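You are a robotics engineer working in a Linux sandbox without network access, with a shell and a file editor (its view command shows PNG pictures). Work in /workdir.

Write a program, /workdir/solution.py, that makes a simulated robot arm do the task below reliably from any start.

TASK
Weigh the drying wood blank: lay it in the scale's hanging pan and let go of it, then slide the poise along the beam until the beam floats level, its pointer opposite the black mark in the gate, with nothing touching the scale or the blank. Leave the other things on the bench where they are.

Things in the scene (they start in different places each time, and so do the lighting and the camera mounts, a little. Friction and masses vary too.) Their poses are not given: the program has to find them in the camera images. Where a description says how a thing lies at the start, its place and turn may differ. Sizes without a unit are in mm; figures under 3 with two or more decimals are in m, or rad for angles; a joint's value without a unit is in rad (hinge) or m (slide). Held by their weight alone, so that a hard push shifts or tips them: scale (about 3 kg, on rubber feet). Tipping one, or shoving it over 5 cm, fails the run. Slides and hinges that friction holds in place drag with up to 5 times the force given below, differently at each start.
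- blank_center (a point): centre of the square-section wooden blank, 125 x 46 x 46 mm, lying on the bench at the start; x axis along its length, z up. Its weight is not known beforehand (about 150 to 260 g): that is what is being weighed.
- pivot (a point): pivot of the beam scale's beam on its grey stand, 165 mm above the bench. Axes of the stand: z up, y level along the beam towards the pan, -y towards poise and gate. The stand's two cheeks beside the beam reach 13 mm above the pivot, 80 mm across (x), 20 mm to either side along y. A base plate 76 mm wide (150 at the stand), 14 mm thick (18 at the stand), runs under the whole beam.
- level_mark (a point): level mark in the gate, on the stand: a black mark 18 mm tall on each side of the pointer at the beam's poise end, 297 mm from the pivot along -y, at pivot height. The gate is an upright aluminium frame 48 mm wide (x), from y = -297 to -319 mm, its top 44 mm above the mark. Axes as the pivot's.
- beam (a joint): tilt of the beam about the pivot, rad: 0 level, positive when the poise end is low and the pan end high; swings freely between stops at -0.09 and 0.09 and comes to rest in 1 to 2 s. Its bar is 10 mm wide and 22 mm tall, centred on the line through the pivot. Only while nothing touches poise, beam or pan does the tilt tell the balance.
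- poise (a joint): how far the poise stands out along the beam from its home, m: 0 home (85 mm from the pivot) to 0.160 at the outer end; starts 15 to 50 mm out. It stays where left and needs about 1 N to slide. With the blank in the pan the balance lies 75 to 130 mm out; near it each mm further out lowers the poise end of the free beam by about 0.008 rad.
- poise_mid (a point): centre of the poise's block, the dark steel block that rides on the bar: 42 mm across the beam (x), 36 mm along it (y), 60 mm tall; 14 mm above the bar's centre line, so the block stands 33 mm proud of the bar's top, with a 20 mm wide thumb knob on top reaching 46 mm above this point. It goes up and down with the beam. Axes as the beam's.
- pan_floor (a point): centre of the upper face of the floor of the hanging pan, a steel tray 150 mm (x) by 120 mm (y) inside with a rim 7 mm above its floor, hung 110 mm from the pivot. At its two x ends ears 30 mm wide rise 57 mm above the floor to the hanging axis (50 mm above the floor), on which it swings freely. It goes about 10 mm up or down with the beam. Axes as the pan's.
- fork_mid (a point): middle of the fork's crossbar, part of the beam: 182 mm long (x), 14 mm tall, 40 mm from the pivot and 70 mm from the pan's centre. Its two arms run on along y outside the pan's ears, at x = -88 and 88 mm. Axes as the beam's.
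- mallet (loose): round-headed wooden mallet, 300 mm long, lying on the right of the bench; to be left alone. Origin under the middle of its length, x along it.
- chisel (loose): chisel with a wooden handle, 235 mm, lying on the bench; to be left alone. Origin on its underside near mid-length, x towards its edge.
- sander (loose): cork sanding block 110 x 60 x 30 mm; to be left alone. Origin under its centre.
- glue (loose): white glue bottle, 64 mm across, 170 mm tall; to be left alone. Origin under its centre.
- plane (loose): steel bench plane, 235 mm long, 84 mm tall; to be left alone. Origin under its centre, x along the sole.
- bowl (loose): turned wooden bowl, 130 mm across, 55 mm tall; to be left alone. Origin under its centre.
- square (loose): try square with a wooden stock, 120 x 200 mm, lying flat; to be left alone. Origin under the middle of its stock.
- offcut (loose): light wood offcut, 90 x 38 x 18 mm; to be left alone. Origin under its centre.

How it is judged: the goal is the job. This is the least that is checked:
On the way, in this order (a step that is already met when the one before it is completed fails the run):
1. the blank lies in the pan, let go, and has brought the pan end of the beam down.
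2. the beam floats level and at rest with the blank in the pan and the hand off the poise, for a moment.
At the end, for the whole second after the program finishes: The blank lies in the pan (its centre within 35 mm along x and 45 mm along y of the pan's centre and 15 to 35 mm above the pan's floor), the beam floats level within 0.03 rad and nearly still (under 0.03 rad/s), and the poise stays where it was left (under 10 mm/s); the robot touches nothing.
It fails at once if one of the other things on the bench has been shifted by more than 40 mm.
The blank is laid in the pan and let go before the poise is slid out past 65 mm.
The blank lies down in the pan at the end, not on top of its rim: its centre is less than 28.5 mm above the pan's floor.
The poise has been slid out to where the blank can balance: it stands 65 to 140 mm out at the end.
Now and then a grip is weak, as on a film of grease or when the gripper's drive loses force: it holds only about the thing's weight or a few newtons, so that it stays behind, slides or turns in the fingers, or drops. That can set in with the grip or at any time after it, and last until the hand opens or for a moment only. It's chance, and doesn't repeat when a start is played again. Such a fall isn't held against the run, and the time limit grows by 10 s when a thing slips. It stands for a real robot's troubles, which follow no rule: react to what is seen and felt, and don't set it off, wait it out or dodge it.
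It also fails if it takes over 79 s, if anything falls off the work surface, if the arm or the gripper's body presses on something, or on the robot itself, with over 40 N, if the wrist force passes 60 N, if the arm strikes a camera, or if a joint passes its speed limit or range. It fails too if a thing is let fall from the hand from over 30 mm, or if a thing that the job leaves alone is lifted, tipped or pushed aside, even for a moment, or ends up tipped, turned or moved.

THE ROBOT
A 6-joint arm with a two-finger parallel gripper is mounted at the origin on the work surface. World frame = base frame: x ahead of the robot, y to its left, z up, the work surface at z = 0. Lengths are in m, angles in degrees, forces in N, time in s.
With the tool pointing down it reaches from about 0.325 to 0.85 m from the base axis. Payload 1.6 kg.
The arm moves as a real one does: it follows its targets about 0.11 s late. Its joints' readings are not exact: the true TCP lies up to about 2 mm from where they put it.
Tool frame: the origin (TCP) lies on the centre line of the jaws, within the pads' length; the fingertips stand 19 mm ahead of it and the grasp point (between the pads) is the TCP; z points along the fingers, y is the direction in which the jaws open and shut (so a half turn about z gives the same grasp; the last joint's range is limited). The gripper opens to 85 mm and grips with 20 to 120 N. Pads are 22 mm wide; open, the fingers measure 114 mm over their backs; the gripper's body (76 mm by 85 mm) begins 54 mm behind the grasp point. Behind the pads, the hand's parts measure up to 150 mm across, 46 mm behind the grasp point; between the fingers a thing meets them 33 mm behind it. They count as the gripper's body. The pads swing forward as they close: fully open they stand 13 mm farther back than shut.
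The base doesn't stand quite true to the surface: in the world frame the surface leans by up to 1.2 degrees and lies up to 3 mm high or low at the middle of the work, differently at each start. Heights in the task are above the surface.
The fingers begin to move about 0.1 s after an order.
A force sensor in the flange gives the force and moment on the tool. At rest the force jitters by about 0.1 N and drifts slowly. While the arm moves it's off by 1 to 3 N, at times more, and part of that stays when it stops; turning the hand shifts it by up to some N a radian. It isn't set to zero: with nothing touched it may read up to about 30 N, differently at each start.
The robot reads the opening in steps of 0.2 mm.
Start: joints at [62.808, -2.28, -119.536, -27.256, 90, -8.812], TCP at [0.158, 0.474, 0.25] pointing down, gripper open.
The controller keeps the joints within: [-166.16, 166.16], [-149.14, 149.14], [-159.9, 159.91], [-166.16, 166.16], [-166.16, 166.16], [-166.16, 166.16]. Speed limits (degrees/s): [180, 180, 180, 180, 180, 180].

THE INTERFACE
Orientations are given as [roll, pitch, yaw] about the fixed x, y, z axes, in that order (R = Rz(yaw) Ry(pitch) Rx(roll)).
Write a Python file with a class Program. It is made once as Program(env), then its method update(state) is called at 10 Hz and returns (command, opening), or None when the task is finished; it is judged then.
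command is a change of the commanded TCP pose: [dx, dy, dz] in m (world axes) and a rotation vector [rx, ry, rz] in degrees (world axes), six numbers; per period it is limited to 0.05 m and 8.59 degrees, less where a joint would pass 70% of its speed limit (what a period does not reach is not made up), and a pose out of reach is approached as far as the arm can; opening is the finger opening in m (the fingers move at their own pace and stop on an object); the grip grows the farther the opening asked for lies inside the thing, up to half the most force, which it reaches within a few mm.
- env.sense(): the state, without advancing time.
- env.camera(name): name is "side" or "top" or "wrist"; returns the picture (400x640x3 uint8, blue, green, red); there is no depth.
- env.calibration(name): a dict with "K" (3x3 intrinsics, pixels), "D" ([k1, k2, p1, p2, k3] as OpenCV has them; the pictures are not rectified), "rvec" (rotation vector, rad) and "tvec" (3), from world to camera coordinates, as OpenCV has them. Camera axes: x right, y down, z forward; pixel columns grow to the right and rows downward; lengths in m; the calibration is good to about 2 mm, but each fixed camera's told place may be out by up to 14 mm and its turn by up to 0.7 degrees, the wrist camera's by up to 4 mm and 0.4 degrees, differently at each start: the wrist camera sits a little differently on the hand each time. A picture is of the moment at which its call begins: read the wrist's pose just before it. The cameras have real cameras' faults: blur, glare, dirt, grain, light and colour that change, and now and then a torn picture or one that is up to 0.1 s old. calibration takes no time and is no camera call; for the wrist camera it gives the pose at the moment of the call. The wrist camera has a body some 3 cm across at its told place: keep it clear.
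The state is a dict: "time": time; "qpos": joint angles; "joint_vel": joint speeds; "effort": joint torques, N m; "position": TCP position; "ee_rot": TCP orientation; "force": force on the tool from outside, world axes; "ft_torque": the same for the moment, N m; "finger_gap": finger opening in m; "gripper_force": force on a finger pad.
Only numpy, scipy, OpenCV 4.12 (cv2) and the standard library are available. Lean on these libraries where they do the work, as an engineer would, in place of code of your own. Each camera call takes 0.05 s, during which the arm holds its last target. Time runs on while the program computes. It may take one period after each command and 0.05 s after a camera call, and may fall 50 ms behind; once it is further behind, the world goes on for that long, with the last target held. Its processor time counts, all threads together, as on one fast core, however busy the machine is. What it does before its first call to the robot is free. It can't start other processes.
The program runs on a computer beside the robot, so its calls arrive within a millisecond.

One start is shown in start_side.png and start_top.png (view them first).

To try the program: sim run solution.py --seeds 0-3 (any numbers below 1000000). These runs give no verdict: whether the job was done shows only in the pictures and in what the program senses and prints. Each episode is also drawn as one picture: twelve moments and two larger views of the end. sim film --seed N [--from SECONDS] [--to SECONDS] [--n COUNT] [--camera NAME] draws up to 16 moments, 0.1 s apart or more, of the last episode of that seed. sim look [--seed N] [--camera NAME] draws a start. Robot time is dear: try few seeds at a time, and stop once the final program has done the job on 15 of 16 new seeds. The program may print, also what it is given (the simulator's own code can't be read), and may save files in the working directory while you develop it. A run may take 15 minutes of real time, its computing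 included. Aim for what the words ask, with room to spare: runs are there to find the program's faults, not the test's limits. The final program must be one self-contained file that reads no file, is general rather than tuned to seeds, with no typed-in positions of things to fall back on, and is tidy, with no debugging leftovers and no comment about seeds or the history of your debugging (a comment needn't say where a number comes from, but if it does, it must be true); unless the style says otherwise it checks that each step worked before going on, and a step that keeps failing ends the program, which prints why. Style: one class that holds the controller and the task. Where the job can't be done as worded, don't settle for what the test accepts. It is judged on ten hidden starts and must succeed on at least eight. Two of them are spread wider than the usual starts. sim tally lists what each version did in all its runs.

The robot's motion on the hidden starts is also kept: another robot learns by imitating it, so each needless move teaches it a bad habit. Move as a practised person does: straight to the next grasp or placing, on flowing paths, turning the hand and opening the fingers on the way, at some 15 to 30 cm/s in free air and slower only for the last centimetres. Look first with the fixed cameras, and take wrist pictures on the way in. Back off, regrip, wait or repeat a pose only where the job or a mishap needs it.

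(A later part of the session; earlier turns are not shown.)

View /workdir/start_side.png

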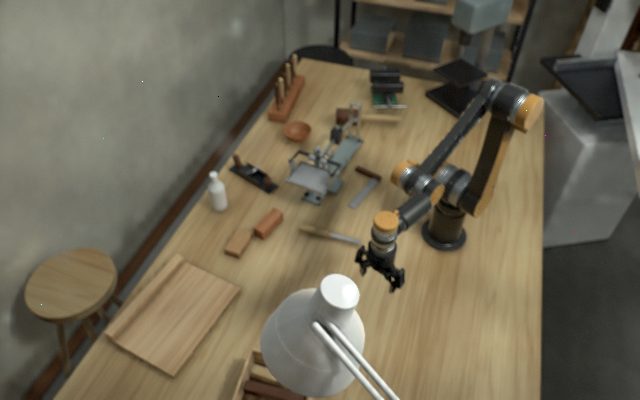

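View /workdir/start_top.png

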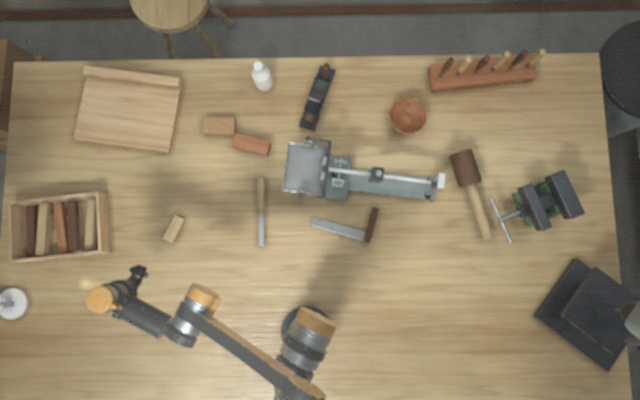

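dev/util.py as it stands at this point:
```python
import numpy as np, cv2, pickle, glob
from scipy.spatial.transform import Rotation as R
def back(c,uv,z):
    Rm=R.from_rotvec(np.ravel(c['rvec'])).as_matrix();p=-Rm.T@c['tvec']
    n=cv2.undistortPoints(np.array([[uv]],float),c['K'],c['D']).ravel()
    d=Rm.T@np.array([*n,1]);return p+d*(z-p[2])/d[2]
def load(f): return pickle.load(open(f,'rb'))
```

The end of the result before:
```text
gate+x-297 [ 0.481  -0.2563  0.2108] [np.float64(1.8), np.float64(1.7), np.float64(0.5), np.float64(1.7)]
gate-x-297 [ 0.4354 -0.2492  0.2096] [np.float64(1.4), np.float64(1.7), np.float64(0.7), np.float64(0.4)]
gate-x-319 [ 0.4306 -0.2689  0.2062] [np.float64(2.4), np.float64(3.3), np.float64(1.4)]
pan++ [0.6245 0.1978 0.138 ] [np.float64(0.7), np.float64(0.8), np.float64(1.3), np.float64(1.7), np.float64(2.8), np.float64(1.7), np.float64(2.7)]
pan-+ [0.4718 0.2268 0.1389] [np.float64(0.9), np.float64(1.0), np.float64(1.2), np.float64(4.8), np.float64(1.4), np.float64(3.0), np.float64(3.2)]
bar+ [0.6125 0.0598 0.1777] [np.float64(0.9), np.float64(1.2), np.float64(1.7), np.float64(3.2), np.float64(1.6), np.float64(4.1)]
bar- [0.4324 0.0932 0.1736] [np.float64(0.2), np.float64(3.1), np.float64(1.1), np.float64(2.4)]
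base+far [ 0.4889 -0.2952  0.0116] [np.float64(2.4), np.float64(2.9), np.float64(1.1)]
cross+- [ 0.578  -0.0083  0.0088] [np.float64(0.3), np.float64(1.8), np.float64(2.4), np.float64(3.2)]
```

```bash
cd /workdir; cat > dev/geo2.py <<'E'
import sys;sys.path.insert(0,'dev')
from util import *
from scipy.optimize import least_squares
d=load('data/survey.pkl')
dims=dict(by0=-335,by1=190,bz=-151,bx=38,cy=36,cz=-147,cx=75,chx0=32,chx1=40,gin=16,bary0=-287,bary1=38,fy0=36,fy1=44,fx=91,fz=7,ax0=85,ay1=118,az=5,px=78,py=63,pz=-43,pzb=-53,hz=0,ex0=76,ex1=79,
 wx0=11,wx1=36,wy=54,wz=0,wr=12,mx0=12,mx1=16,my0=-299,my1=-293,ptx=2.5,pty=-312,ptz=3,pox=21,poy=18,poz1=44,poz0=-16,gx=24,gy0=-319,gy1=-297,gz=44,gzb=36,barx=5,barz=11)
def parts(D):
    globals().update(D)
    P=[('s',(-bx,by0,-162),(bx,by1,bz)),('s',(-cx,-cy,-162),(cx,cy,cz)),('s',(-gx,gy0,gzb),(gx,gy1,gz)),
    ('b',(-barx,bary0,-barz),(barx,bary1,barz)),('b',(-fx,fy0,-fz),(fx,fy1,fz)),('b',(-ptx,pty,-ptz),(ptx,bary0,ptz)),
    ('p',(-pox,-poy,poz0),(pox,poy,poz1)),('n',(-px,-py,pzb),(px,py,pz))]
    for s in (1,-1):
        for b,lo,hi in [('s',(chx0,-20,cz),(chx1,20,13)),('s',(gin,gy0,bz),(gx,gy1,gzb)),('s',(mx0,my0,-9),(mx1,my1,9)),('b',(ax0,fy1,-az),(fx,ay1,az)),('n',(ex0,-15,pz),(ex1,15,7)),('c',(wx0,wy-wr,wz-wr),(wx1,wy+wr,wz+wr))]:
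            lo=np.array(lo,float);hi=np.array(hi,float)
            if s<0: lo[0],hi[0]=-hi[0],-lo[0]
            P.append((b,lo,hi))
    return P
def frames(q):
    Rs=R.from_euler('xyz',q[3:6]).as_matrix();ts=q[:3]
    Rb=Rs@R.from_euler('x',q[6]).as_matrix()
    return dict(s=(Rs,ts),b=(Rb,ts),c=(Rb,ts),p=(Rb,ts+Rb@[0,-.085-q[7],0]),n=(R.from_euler('z',q[5]).as_matrix(),ts+Rb@[0,.11,hz*1e-3]))
def cam(i,m,e):
    c=d[i]['cal'];Rm=R.from_rotvec(c['rvec']).as_matrix();t=c['tvec']
    dR=R.from_rotvec(m[3:]+e[3:]).as_matrix()
    return dR@Rm,dR@t+m[:3]+e[:3],c
def proj(X,C):
    Y=X@C[0].T+C[1];K=C[2]['K'];return Y[:,:2]/Y[:,2:]*[K[0,0],K[1,1]]+K[:2,2]
und=[cv2.undistort(x['im'],x['cal']['K'],x['cal']['D']) for x in d]
E_=[(a,a|1<<k,k) for a in range(8) for k in range(3) if not a>>k&1]
def corners(lo,hi): return np.array([[(lo,hi)[a>>k&1][k] for k in range(3)] for a in range(8)])*1e-3
def draw(i,q,m,e,D,f=3):
    P=parts(D);F=frames(q);C=cam(i,m,e);im=cv2.resize(und[i],None,fx=f,fy=f,interpolation=cv2.INTER_CUBIC)
    for b,lo,hi in P:
        Rm,t=F[b]
        if b=='c':
            a=np.linspace(0,6.283,24)
            for x in (lo[0],hi[0]):
                X=np.c_[a*0+x,wy+wr*np.cos(a),wz+wr*np.sin(a)]*1e-3
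                cv2.polylines(im,[((proj(X@Rm.T+t,C)+.5)*f-.5).round().astype('i4')],0,(0,160,0),1)
            continue
        u=((proj(corners(lo,hi)@Rm.T+t,C)+.5)*f-.5).round().astype(int);o=(-C[0].T@C[1]-t)@Rm*1e3
        for a,b2,k in E_:
            vis=[(o[j]>hi[j]) if a>>j&1 else (o[j]<lo[j]) for j in range(3) if j!=k]
            if any(vis): cv2.line(im,tuple(u[a]),tuple(u[b2]),(255,0,0),1)
    return im
def fit(q,m,es,D,free,reach,views):
    obs=[];P=parts(D);F=frames(q)
    for i in views:
        C=cam(i,m,es[i]);O=-C[0].T@C[1];img=cv2.GaussianBlur(und[i].astype('f4'),(0,0),.8)
        for pi,(b,lo,hi) in enumerate(P):
            if b=='c': continue
            Rm,t=F[b];X=corners(lo,hi)@Rm.T+t;o=(O-t)@Rm*1e3;u=proj(X,C)
            for a,b2,k in E_:
                vis=[(o[j]>hi[j]) if a>>j&1 else (o[j]<lo[j]) for j in range(3) if j!=k]
                if sum(vis)!=1 and not(b=='b' and sum(vis)): continue
                L=np.linalg.norm(u[a]-u[b2])
                if L<7 or L>3000: continue
                n=int(L/20)+1;tv=(u[b2]-u[a])/L;nv=np.array([-tv[1],tv[0]])
                for s in (np.arange(n)+.5)/n:
                    x=X[a]*(1-s)+X[b2]*s;c=proj(x[None],C)[0]
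                    if not(12<c[0]<628 and 12<c[1]<388) or (c[1]>265 and (c[0]<165 or 370<c[0]<590 )) or c[1]>340: continue
                    hid=False
                    for pj,(bb,l2,h2) in enumerate(P):
                        if pj==pi: continue
                        R2,t2=F[bb];o2=(O-t2)@R2*1e3;v=(x-O)@R2*1e3
                        t0=(np.array(l2)-o2)/v;t1=(np.array(h2)-o2)/v
                        if np.minimum(t0,t1).max()<min(np.maximum(t0,t1).min(),.995): hid=True;break
                    if hid: continue
                    ss=np.arange(-reach-1,reach+1.1,.5);g=c+np.linspace(-.35,.35,7)[:,None,None]*L/n*tv+ss[None,:,None]*nv
                    pr=cv2.remap(img,g.astype('f4'),None,cv2.INTER_LINEAR).mean(0);gr=np.linalg.norm(pr[4:]-pr[:-4],axis=1);j=np.argmax(gr*np.exp(-.5*(ss[2:-2]/reach)**2))
                    if gr[j]>20 and 0<j<len(gr)-1: obs.append((i,pi,a,b2,s,*nv,nv@c+ss[2+j]))
    ob=np.array(obs);I,PI,A,B=ob[:,:4].astype(int).T
    def unpack(x):
        D2=dict(D);D2.update(zip(free,x[14:14+len(free)]));return x[:8],x[8:14],x[14+len(free):].reshape(-1,6),D2
    x0=np.r_[q,m,[D[k] for k in free],es.ravel()]
    def res(x):
        q,m,es,D2=unpack(x);P=parts(D2);F=frames(q);X=np.array([corners(lo,hi)@F[b][0].T+F[b][1] for b,lo,hi in P])
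        x3=X[PI,A]*(1-ob[:,4:5])+X[PI,B]*ob[:,4:5];r=np.zeros(len(ob))
        for i in views:
            k=I==i;r[k]=(proj(x3[k],cam(i,m,es[i]))*ob[k,5:7]).sum(1)-ob[k,7]
        r=np.sign(r)*np.sqrt(np.log1p(r*r/1.))
        return np.r_[r,m[:3]/.003,m[3:]/.005,(es[:,:3]/.0006).ravel(),(es[:,3:]/.001).ravel(),[(D2[k]-dims[k])/6 for k in free],q[3:5]/.02]
    s=least_squares(res,x0,x_scale='jac',max_nfev=12)
    print(len(ob),s.cost/len(ob));return unpack(s.x)
if __name__=='__main__':
    q=np.array([.514,.039,.166,0,0,-.186,.09,.045]);m=np.zeros(6);es=np.zeros((24,6));D=dict(dims);V=list(range(2,24))
    for reach in (10,6,4): q,m,es,D=fit(q,m,es,D,[],reach,V)
    free=[k for k in dims if k[0]!='w' and k not in('pox','poy','poz1','poz0','gx','gy0','gy1','gz','barx','barz','bx','cx','fx','hz')]
    for reach in (8,6,4,3): q,m,es,D=fit(q,m,es,D,free,reach,V)
    print(q.round(4),m.round(4),{k:round(float(v),1) for k,v in D.items()},es.std(0))
    pickle.dump((q,m,es,D),open('data/geo.pkl','wb'))
    cv2.imwrite('m.png',np.vstack([draw(i,q,m,es[i],D) for i in (8,12)]))
    cv2.imwrite('w.png',np.vstack([draw(i,q,m,es[i],D) for i in (3,11)]))
E
time python3 dev/geo2.py
```

View /workdir/m.png

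View /workdir/w.png

```text
2883 0.8205379511657809
2817 0.5359714845572368
2696 0.38602263983575186
2894 0.5306636829460554
2913 0.38934854588046003
2855 0.27351911535558976
2835 0.20333066397809807
[ 0.5168  0.0429  0.1678  0.0113  0.0027 -0.1916  0.0922  0.0428] [ 0.0025  0.0016 -0.0014 -0.0002 -0.0007 -0.012 ] {'by0': -337.0, 'by1': 190.0, 'bz': -157.4, 'bx': 38.0, 'cy': 39.6, 'cz': -151.9, 'cx': 75.0, 'chx0': 32.7, 'chx1': 32.7, 'gin': 16.6, 'bary0': -290.4, 'bary1': 35.5, 'fy0': 36.0, 'fy1': 45.3, 'fx': 91.0, 'fz': 5.6, 'ax0': 85.5, 'ay1': 120.5, 'az': 5.6, 'px': 78.4, 'py': 61.3, 'pz': -42.9, 'pzb': -55.2, 'hz': 0.0, 'ex0': 78.9, 'ex1': 81.1, 'wx0': 11.0, 'wx1': 36.0, 'wy': 54.0, 'wz': 0.0, 'wr': 12.0, 'mx0': 13.1, 'mx1': 16.3, 'my0': -297.0, 'my1': -292.6, 'ptx': 2.6, 'pty': -312.2, 'ptz': 1.7, 'pox': 21.0, 'poy': 18.0, 'poz1': 44.0, 'poz0': -16.0, 'gx': 24.0, 'gy0': -319.0, 'gy1': -297.0, 'gz': 44.0, 'gzb': 38.4, 'barx': 5.0, 'barz': 11.0} [0.00025048 0.00020863 0.00039268 0.00042891 0.00040525 0.00036541]

real	0m37.644s
user	1m33.888s
sys	0m0.325s
```

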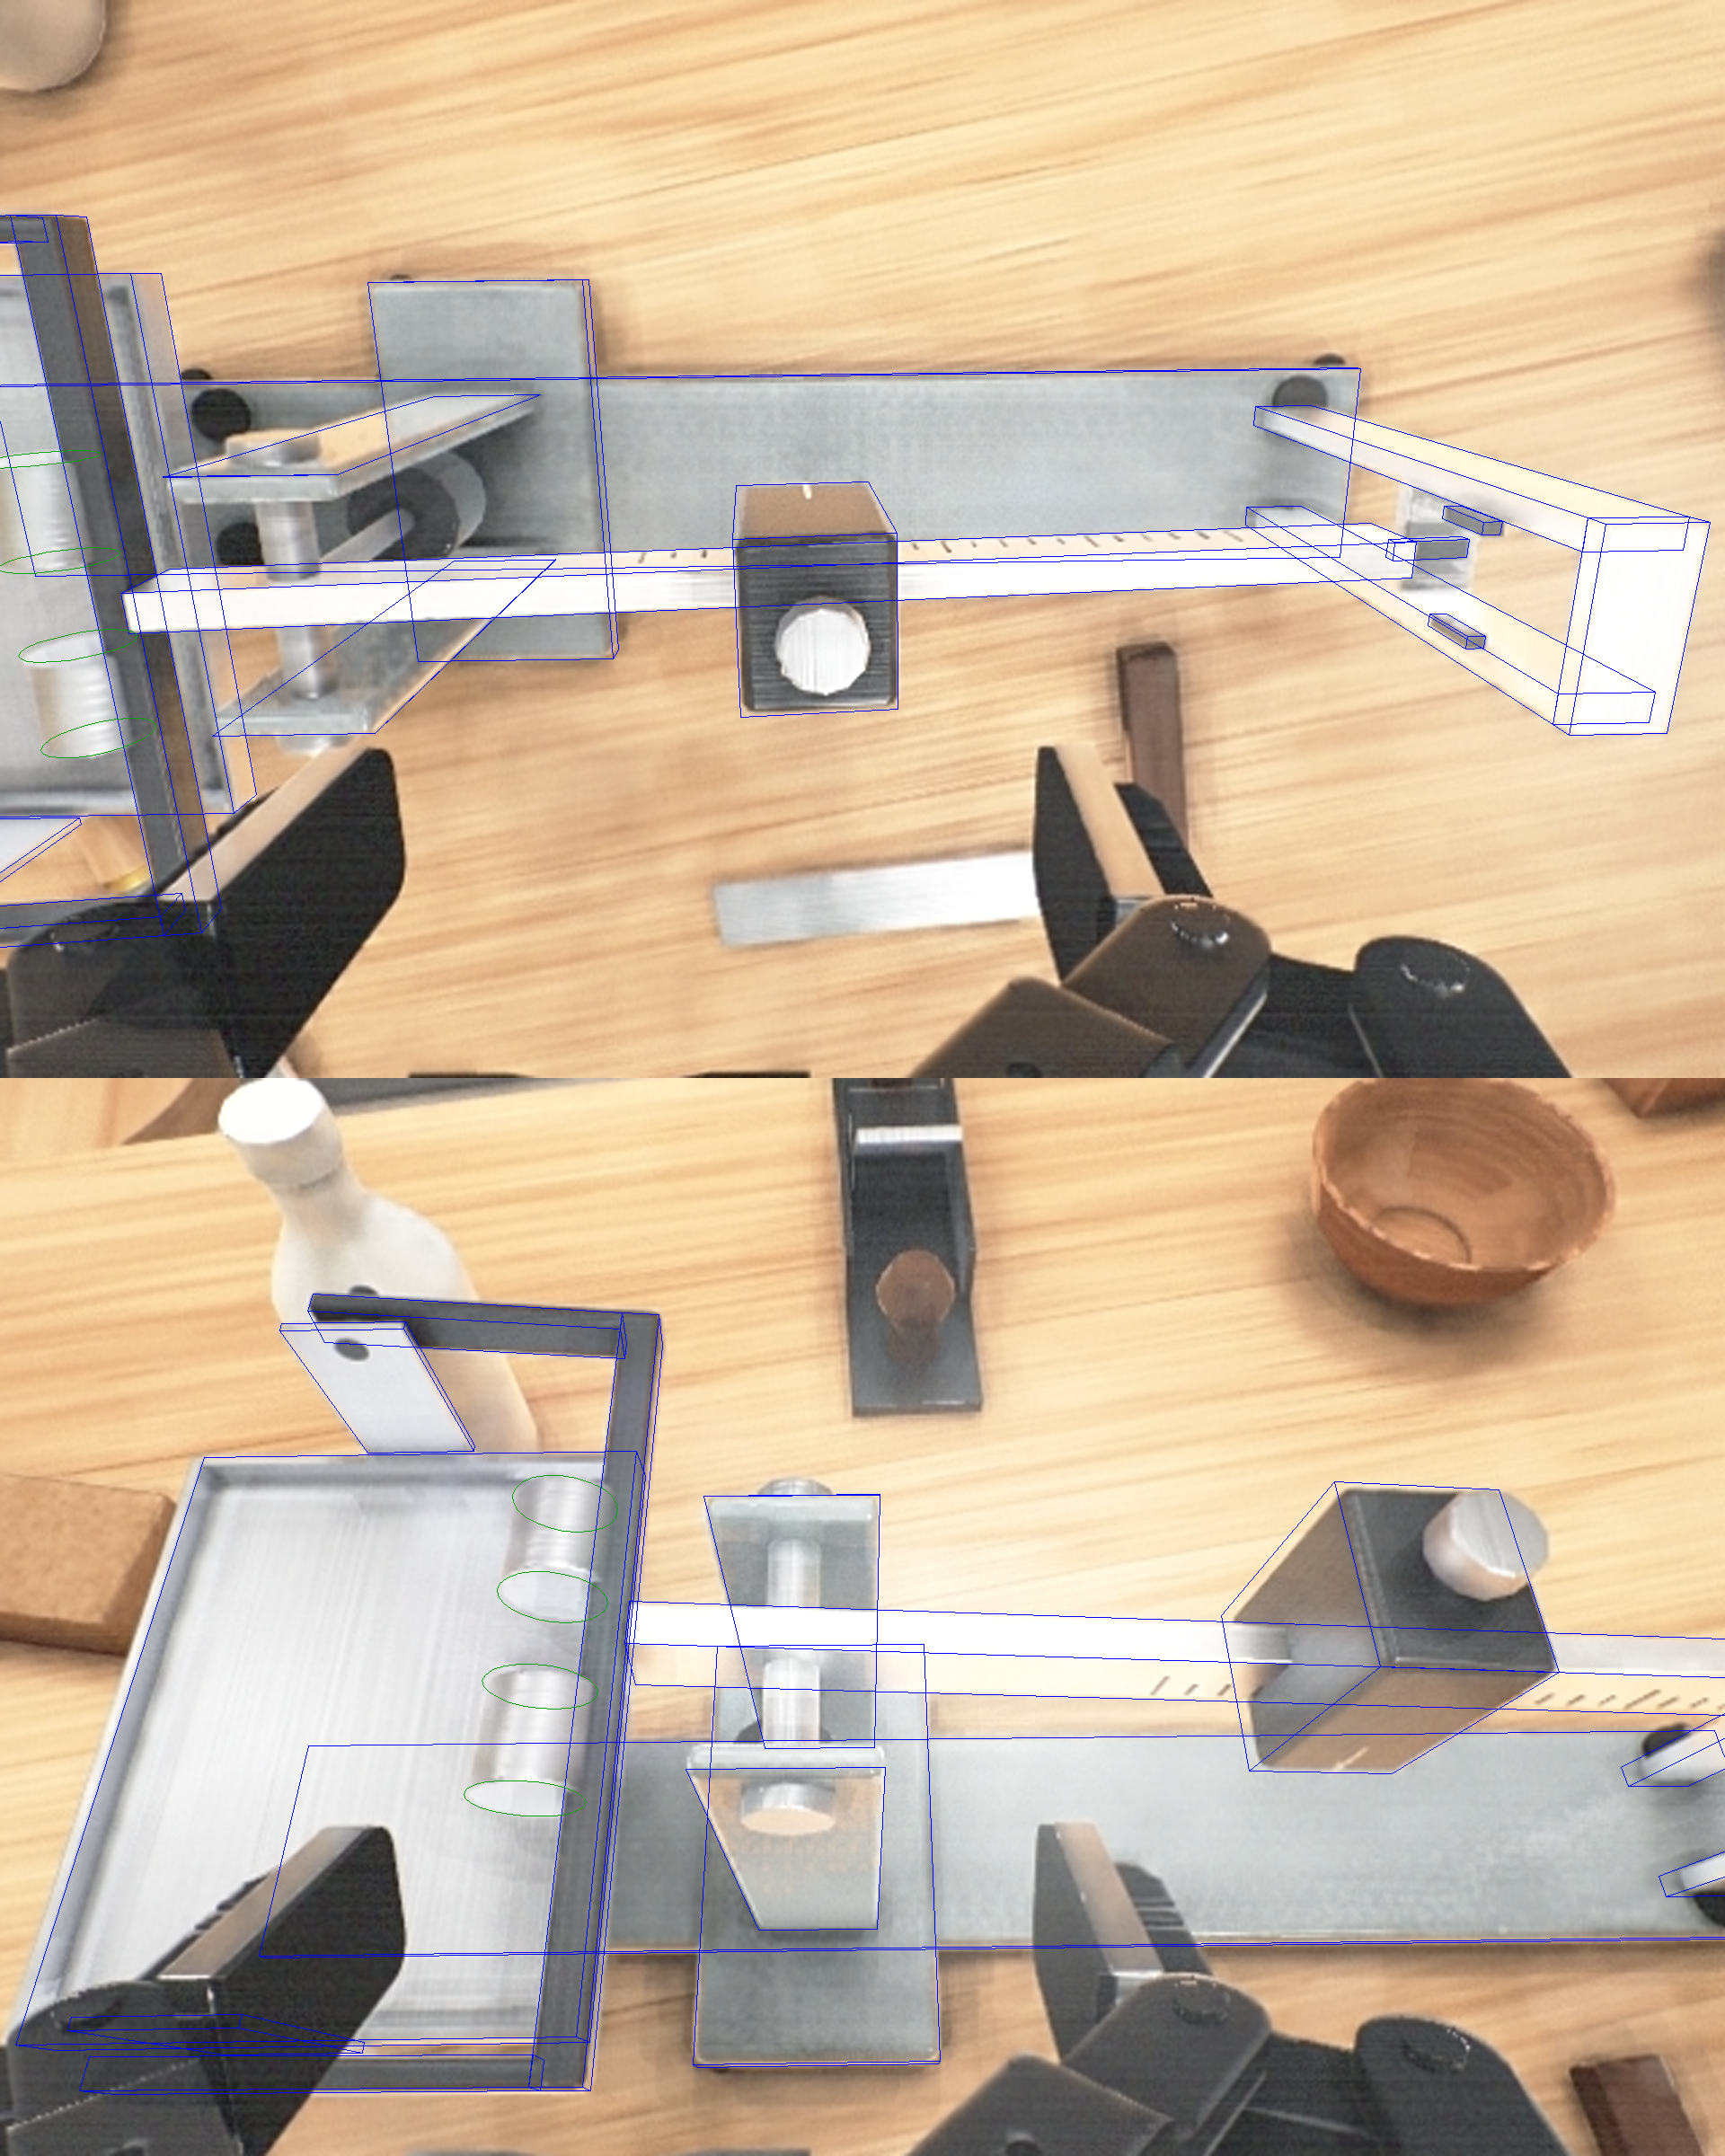

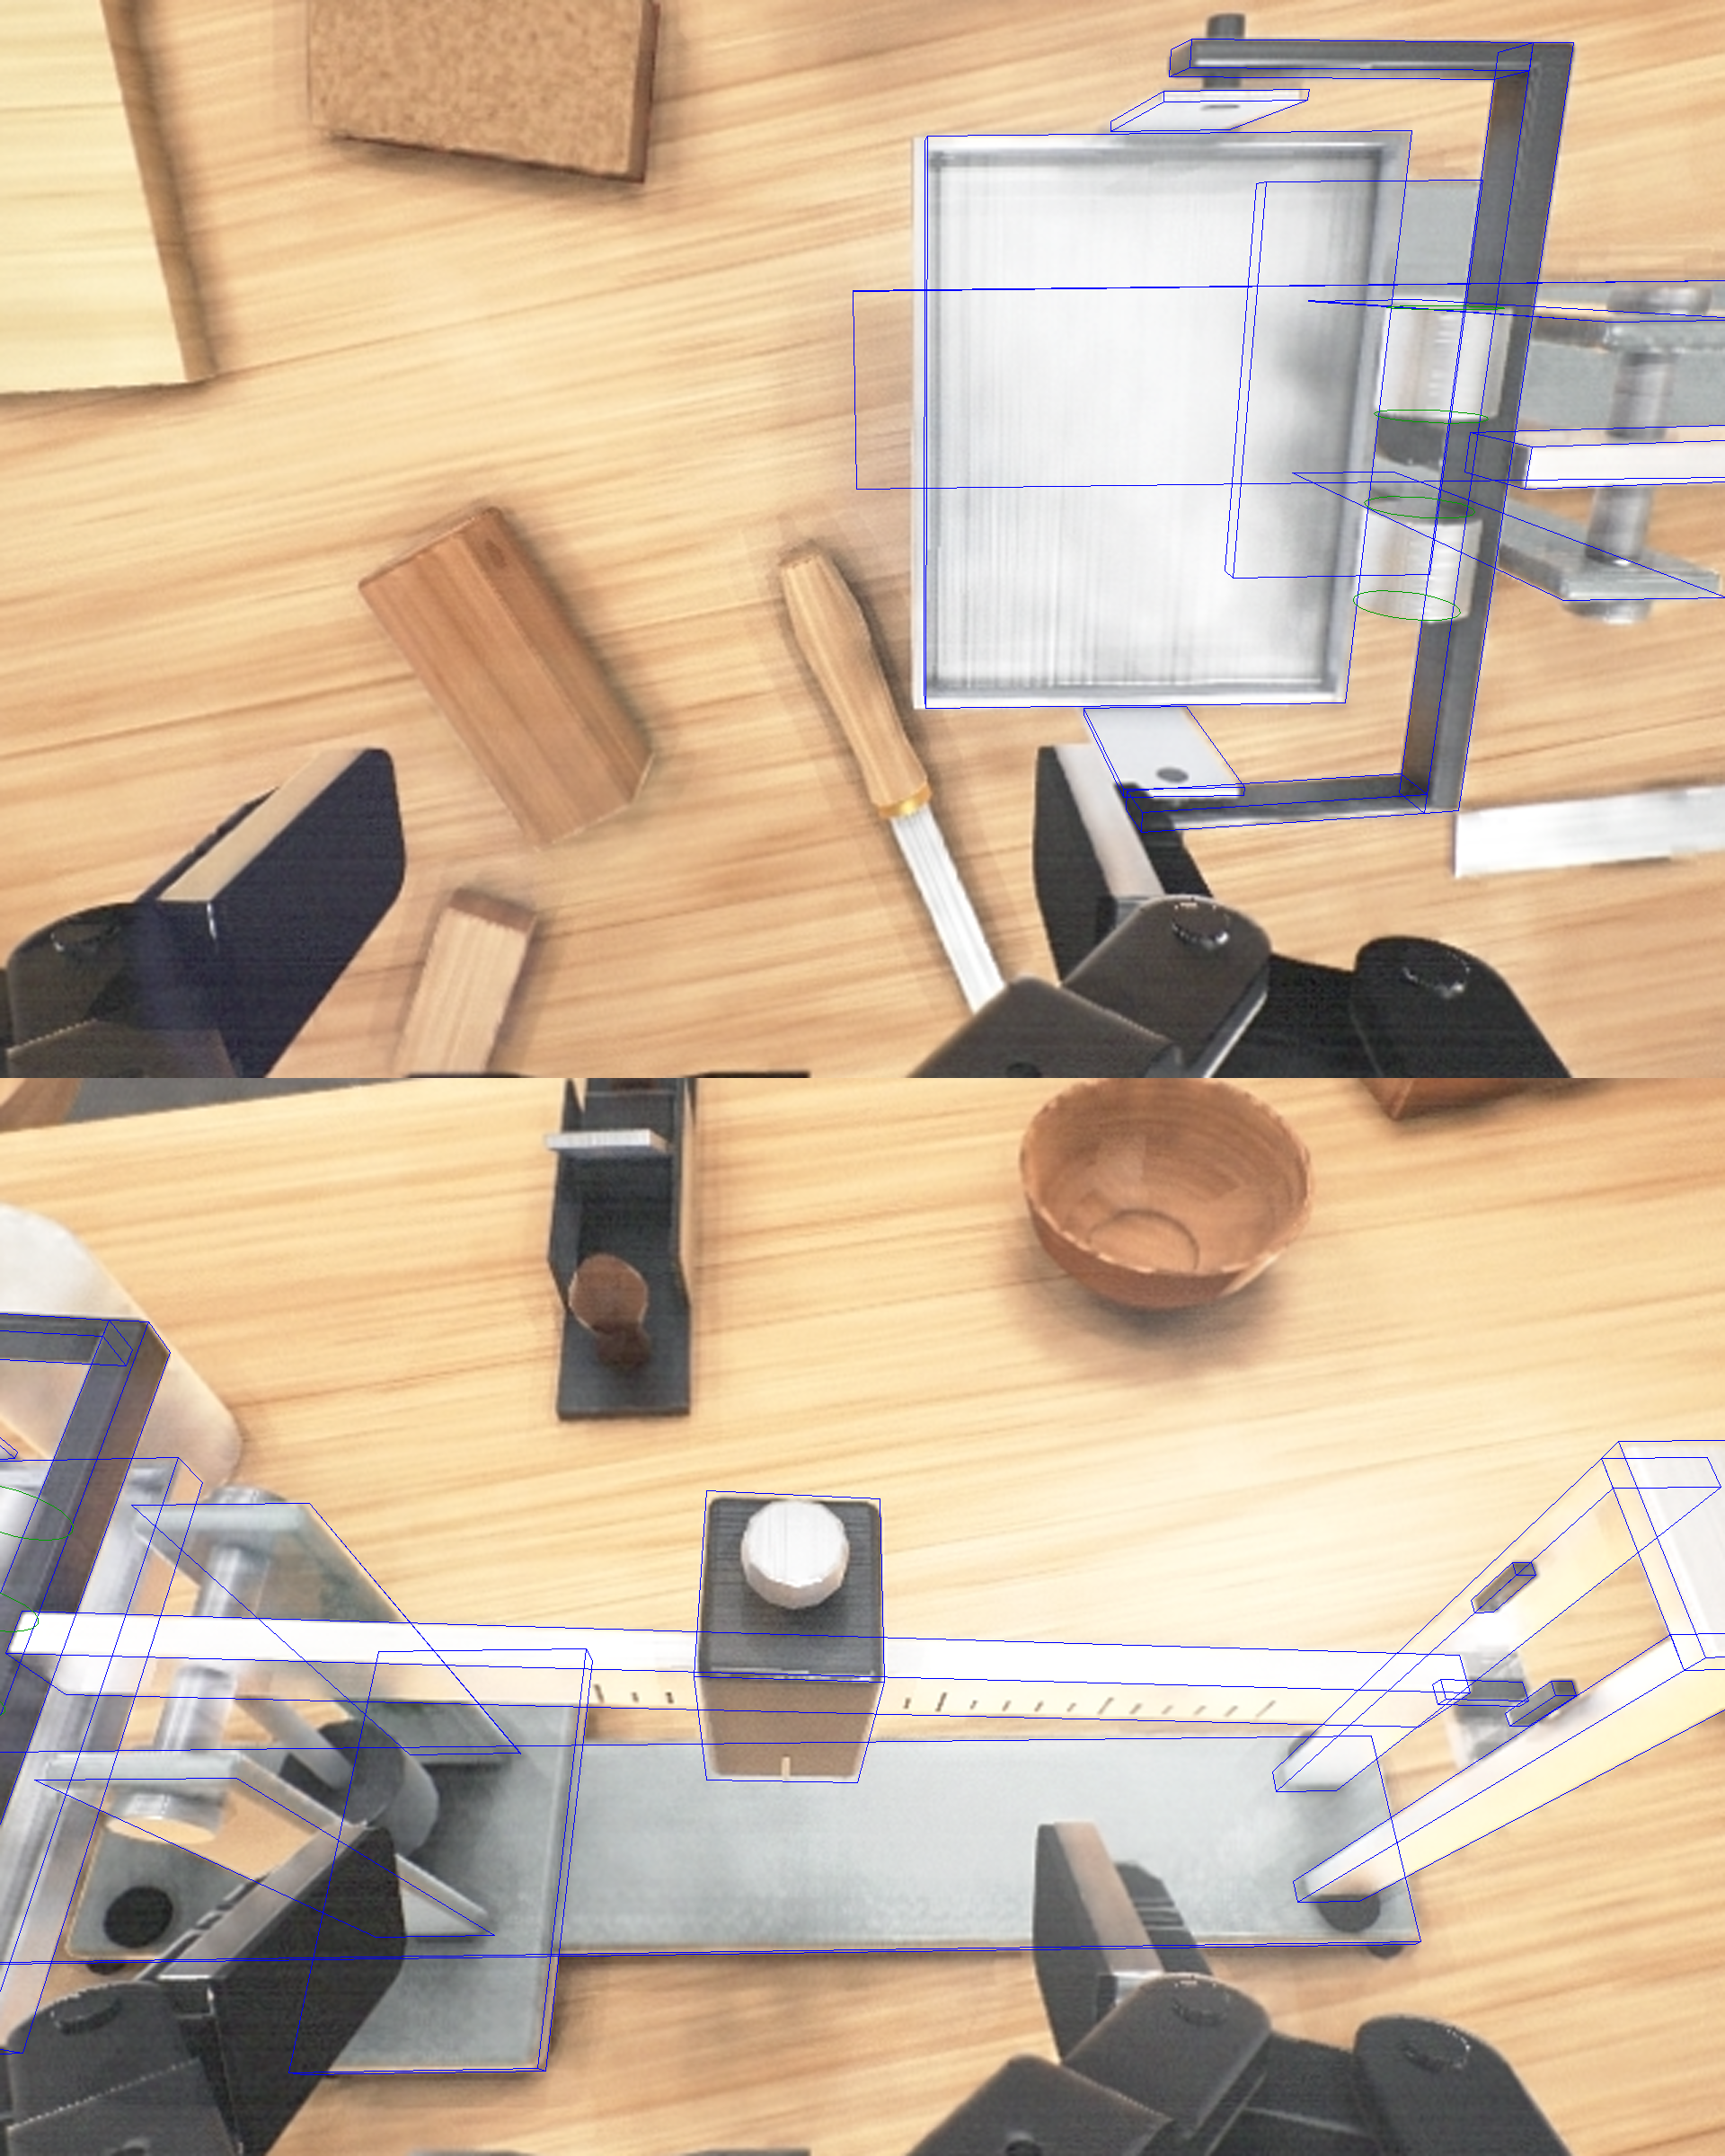

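```bash
cd /workdir; cat > dev/geo3.py <<'E'
import sys;sys.path.insert(0,'dev')
import geo2
from geo2 import *
q,m,es,D=load('data/geo.pkl')
D.update(by1=150,chx0=26,chx1=33,py=64,px=79,pzb=-53,bz=-152,cz=-148,pox=20.3,poy=17.5,poz1=43.5,poz0=-15.5,bx=37.5,cx=74.5);dims.update(D)
V=list(range(0,24))
free=[k for k in dims if k[0]!='w' and k not in('gx','gy0','gy1','gz','barx','barz','fx','hz','bz','cz','pz')]
for reach in (5,3,2.5): q,m,es,D=fit(q,m,es,D,free,reach,V)
print(q.round(4),m.round(4),{k:round(float(v),1) for k,v in D.items()},es.std(0))
pickle.dump((q,m,es,D),open('data/geo2.pkl','wb'))
i=1;C=cam(i,m,es[i]*0);st=d[i]['st'];Rt=R.from_euler('xyz',st['ee_rot'],degrees=True).as_matrix();f=3
im=draw(i,q,m,es[i],D)
for s in (1,-1):
    g=42.7;X=corners((-11,s*g,6-37.5),(11,s*(g+7),6))@Rt.T+st['position'];u=((proj(X,C)+.5)*f-.5).round().astype(int)
    for a,b,k in E_: cv2.line(im,tuple(u[a]),tuple(u[b]),(0,255,0),1)
cv2.imwrite('m.png',im)
E
python3 dev/geo3.py
```

View /workdir/m.png

```text
2960 0.26713672509471537
2864 0.17143417837602018
2859 0.1450073867320556
[ 0.5168  0.0431  0.168   0.0104  0.0047 -0.1918  0.0903  0.0433] [ 0.0025  0.002  -0.0017  0.0012 -0.001  -0.0123] {'by0': -335.2, 'by1': 150.0, 'bz': -152.0, 'bx': 36.5, 'cy': 38.9, 'cz': -148.0, 'cx': 73.3, 'chx0': 27.0, 'chx1': 32.7, 'gin': 16.6, 'bary0': -290.1, 'bary1': 35.3, 'fy0': 35.8, 'fy1': 45.1, 'fx': 91.0, 'fz': 5.5, 'ax0': 85.5, 'ay1': 120.3, 'az': 5.6, 'px': 78.4, 'py': 61.2, 'pz': -42.9, 'pzb': -56.4, 'hz': 0.0, 'ex0': 78.9, 'ex1': 81.1, 'wx0': 11.0, 'wx1': 36.0, 'wy': 54.0, 'wz': 0.0, 'wr': 12.0, 'mx0': 13.1, 'mx1': 16.3, 'my0': -297.1, 'my1': -292.6, 'ptx': 2.6, 'pty': -312.2, 'ptz': 0.9, 'pox': 20.2, 'poy': 17.4, 'poz1': 43.5, 'poz0': -14.5, 'gx': 24.0, 'gy0': -319.0, 'gy1': -297.0, 'gz': 44.0, 'gzb': 38.3, 'barx': 5.0, 'barz': 11.0} [0.00037222 0.00025699 0.00036646 0.00040323 0.00046885 0.0004349 ]
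```

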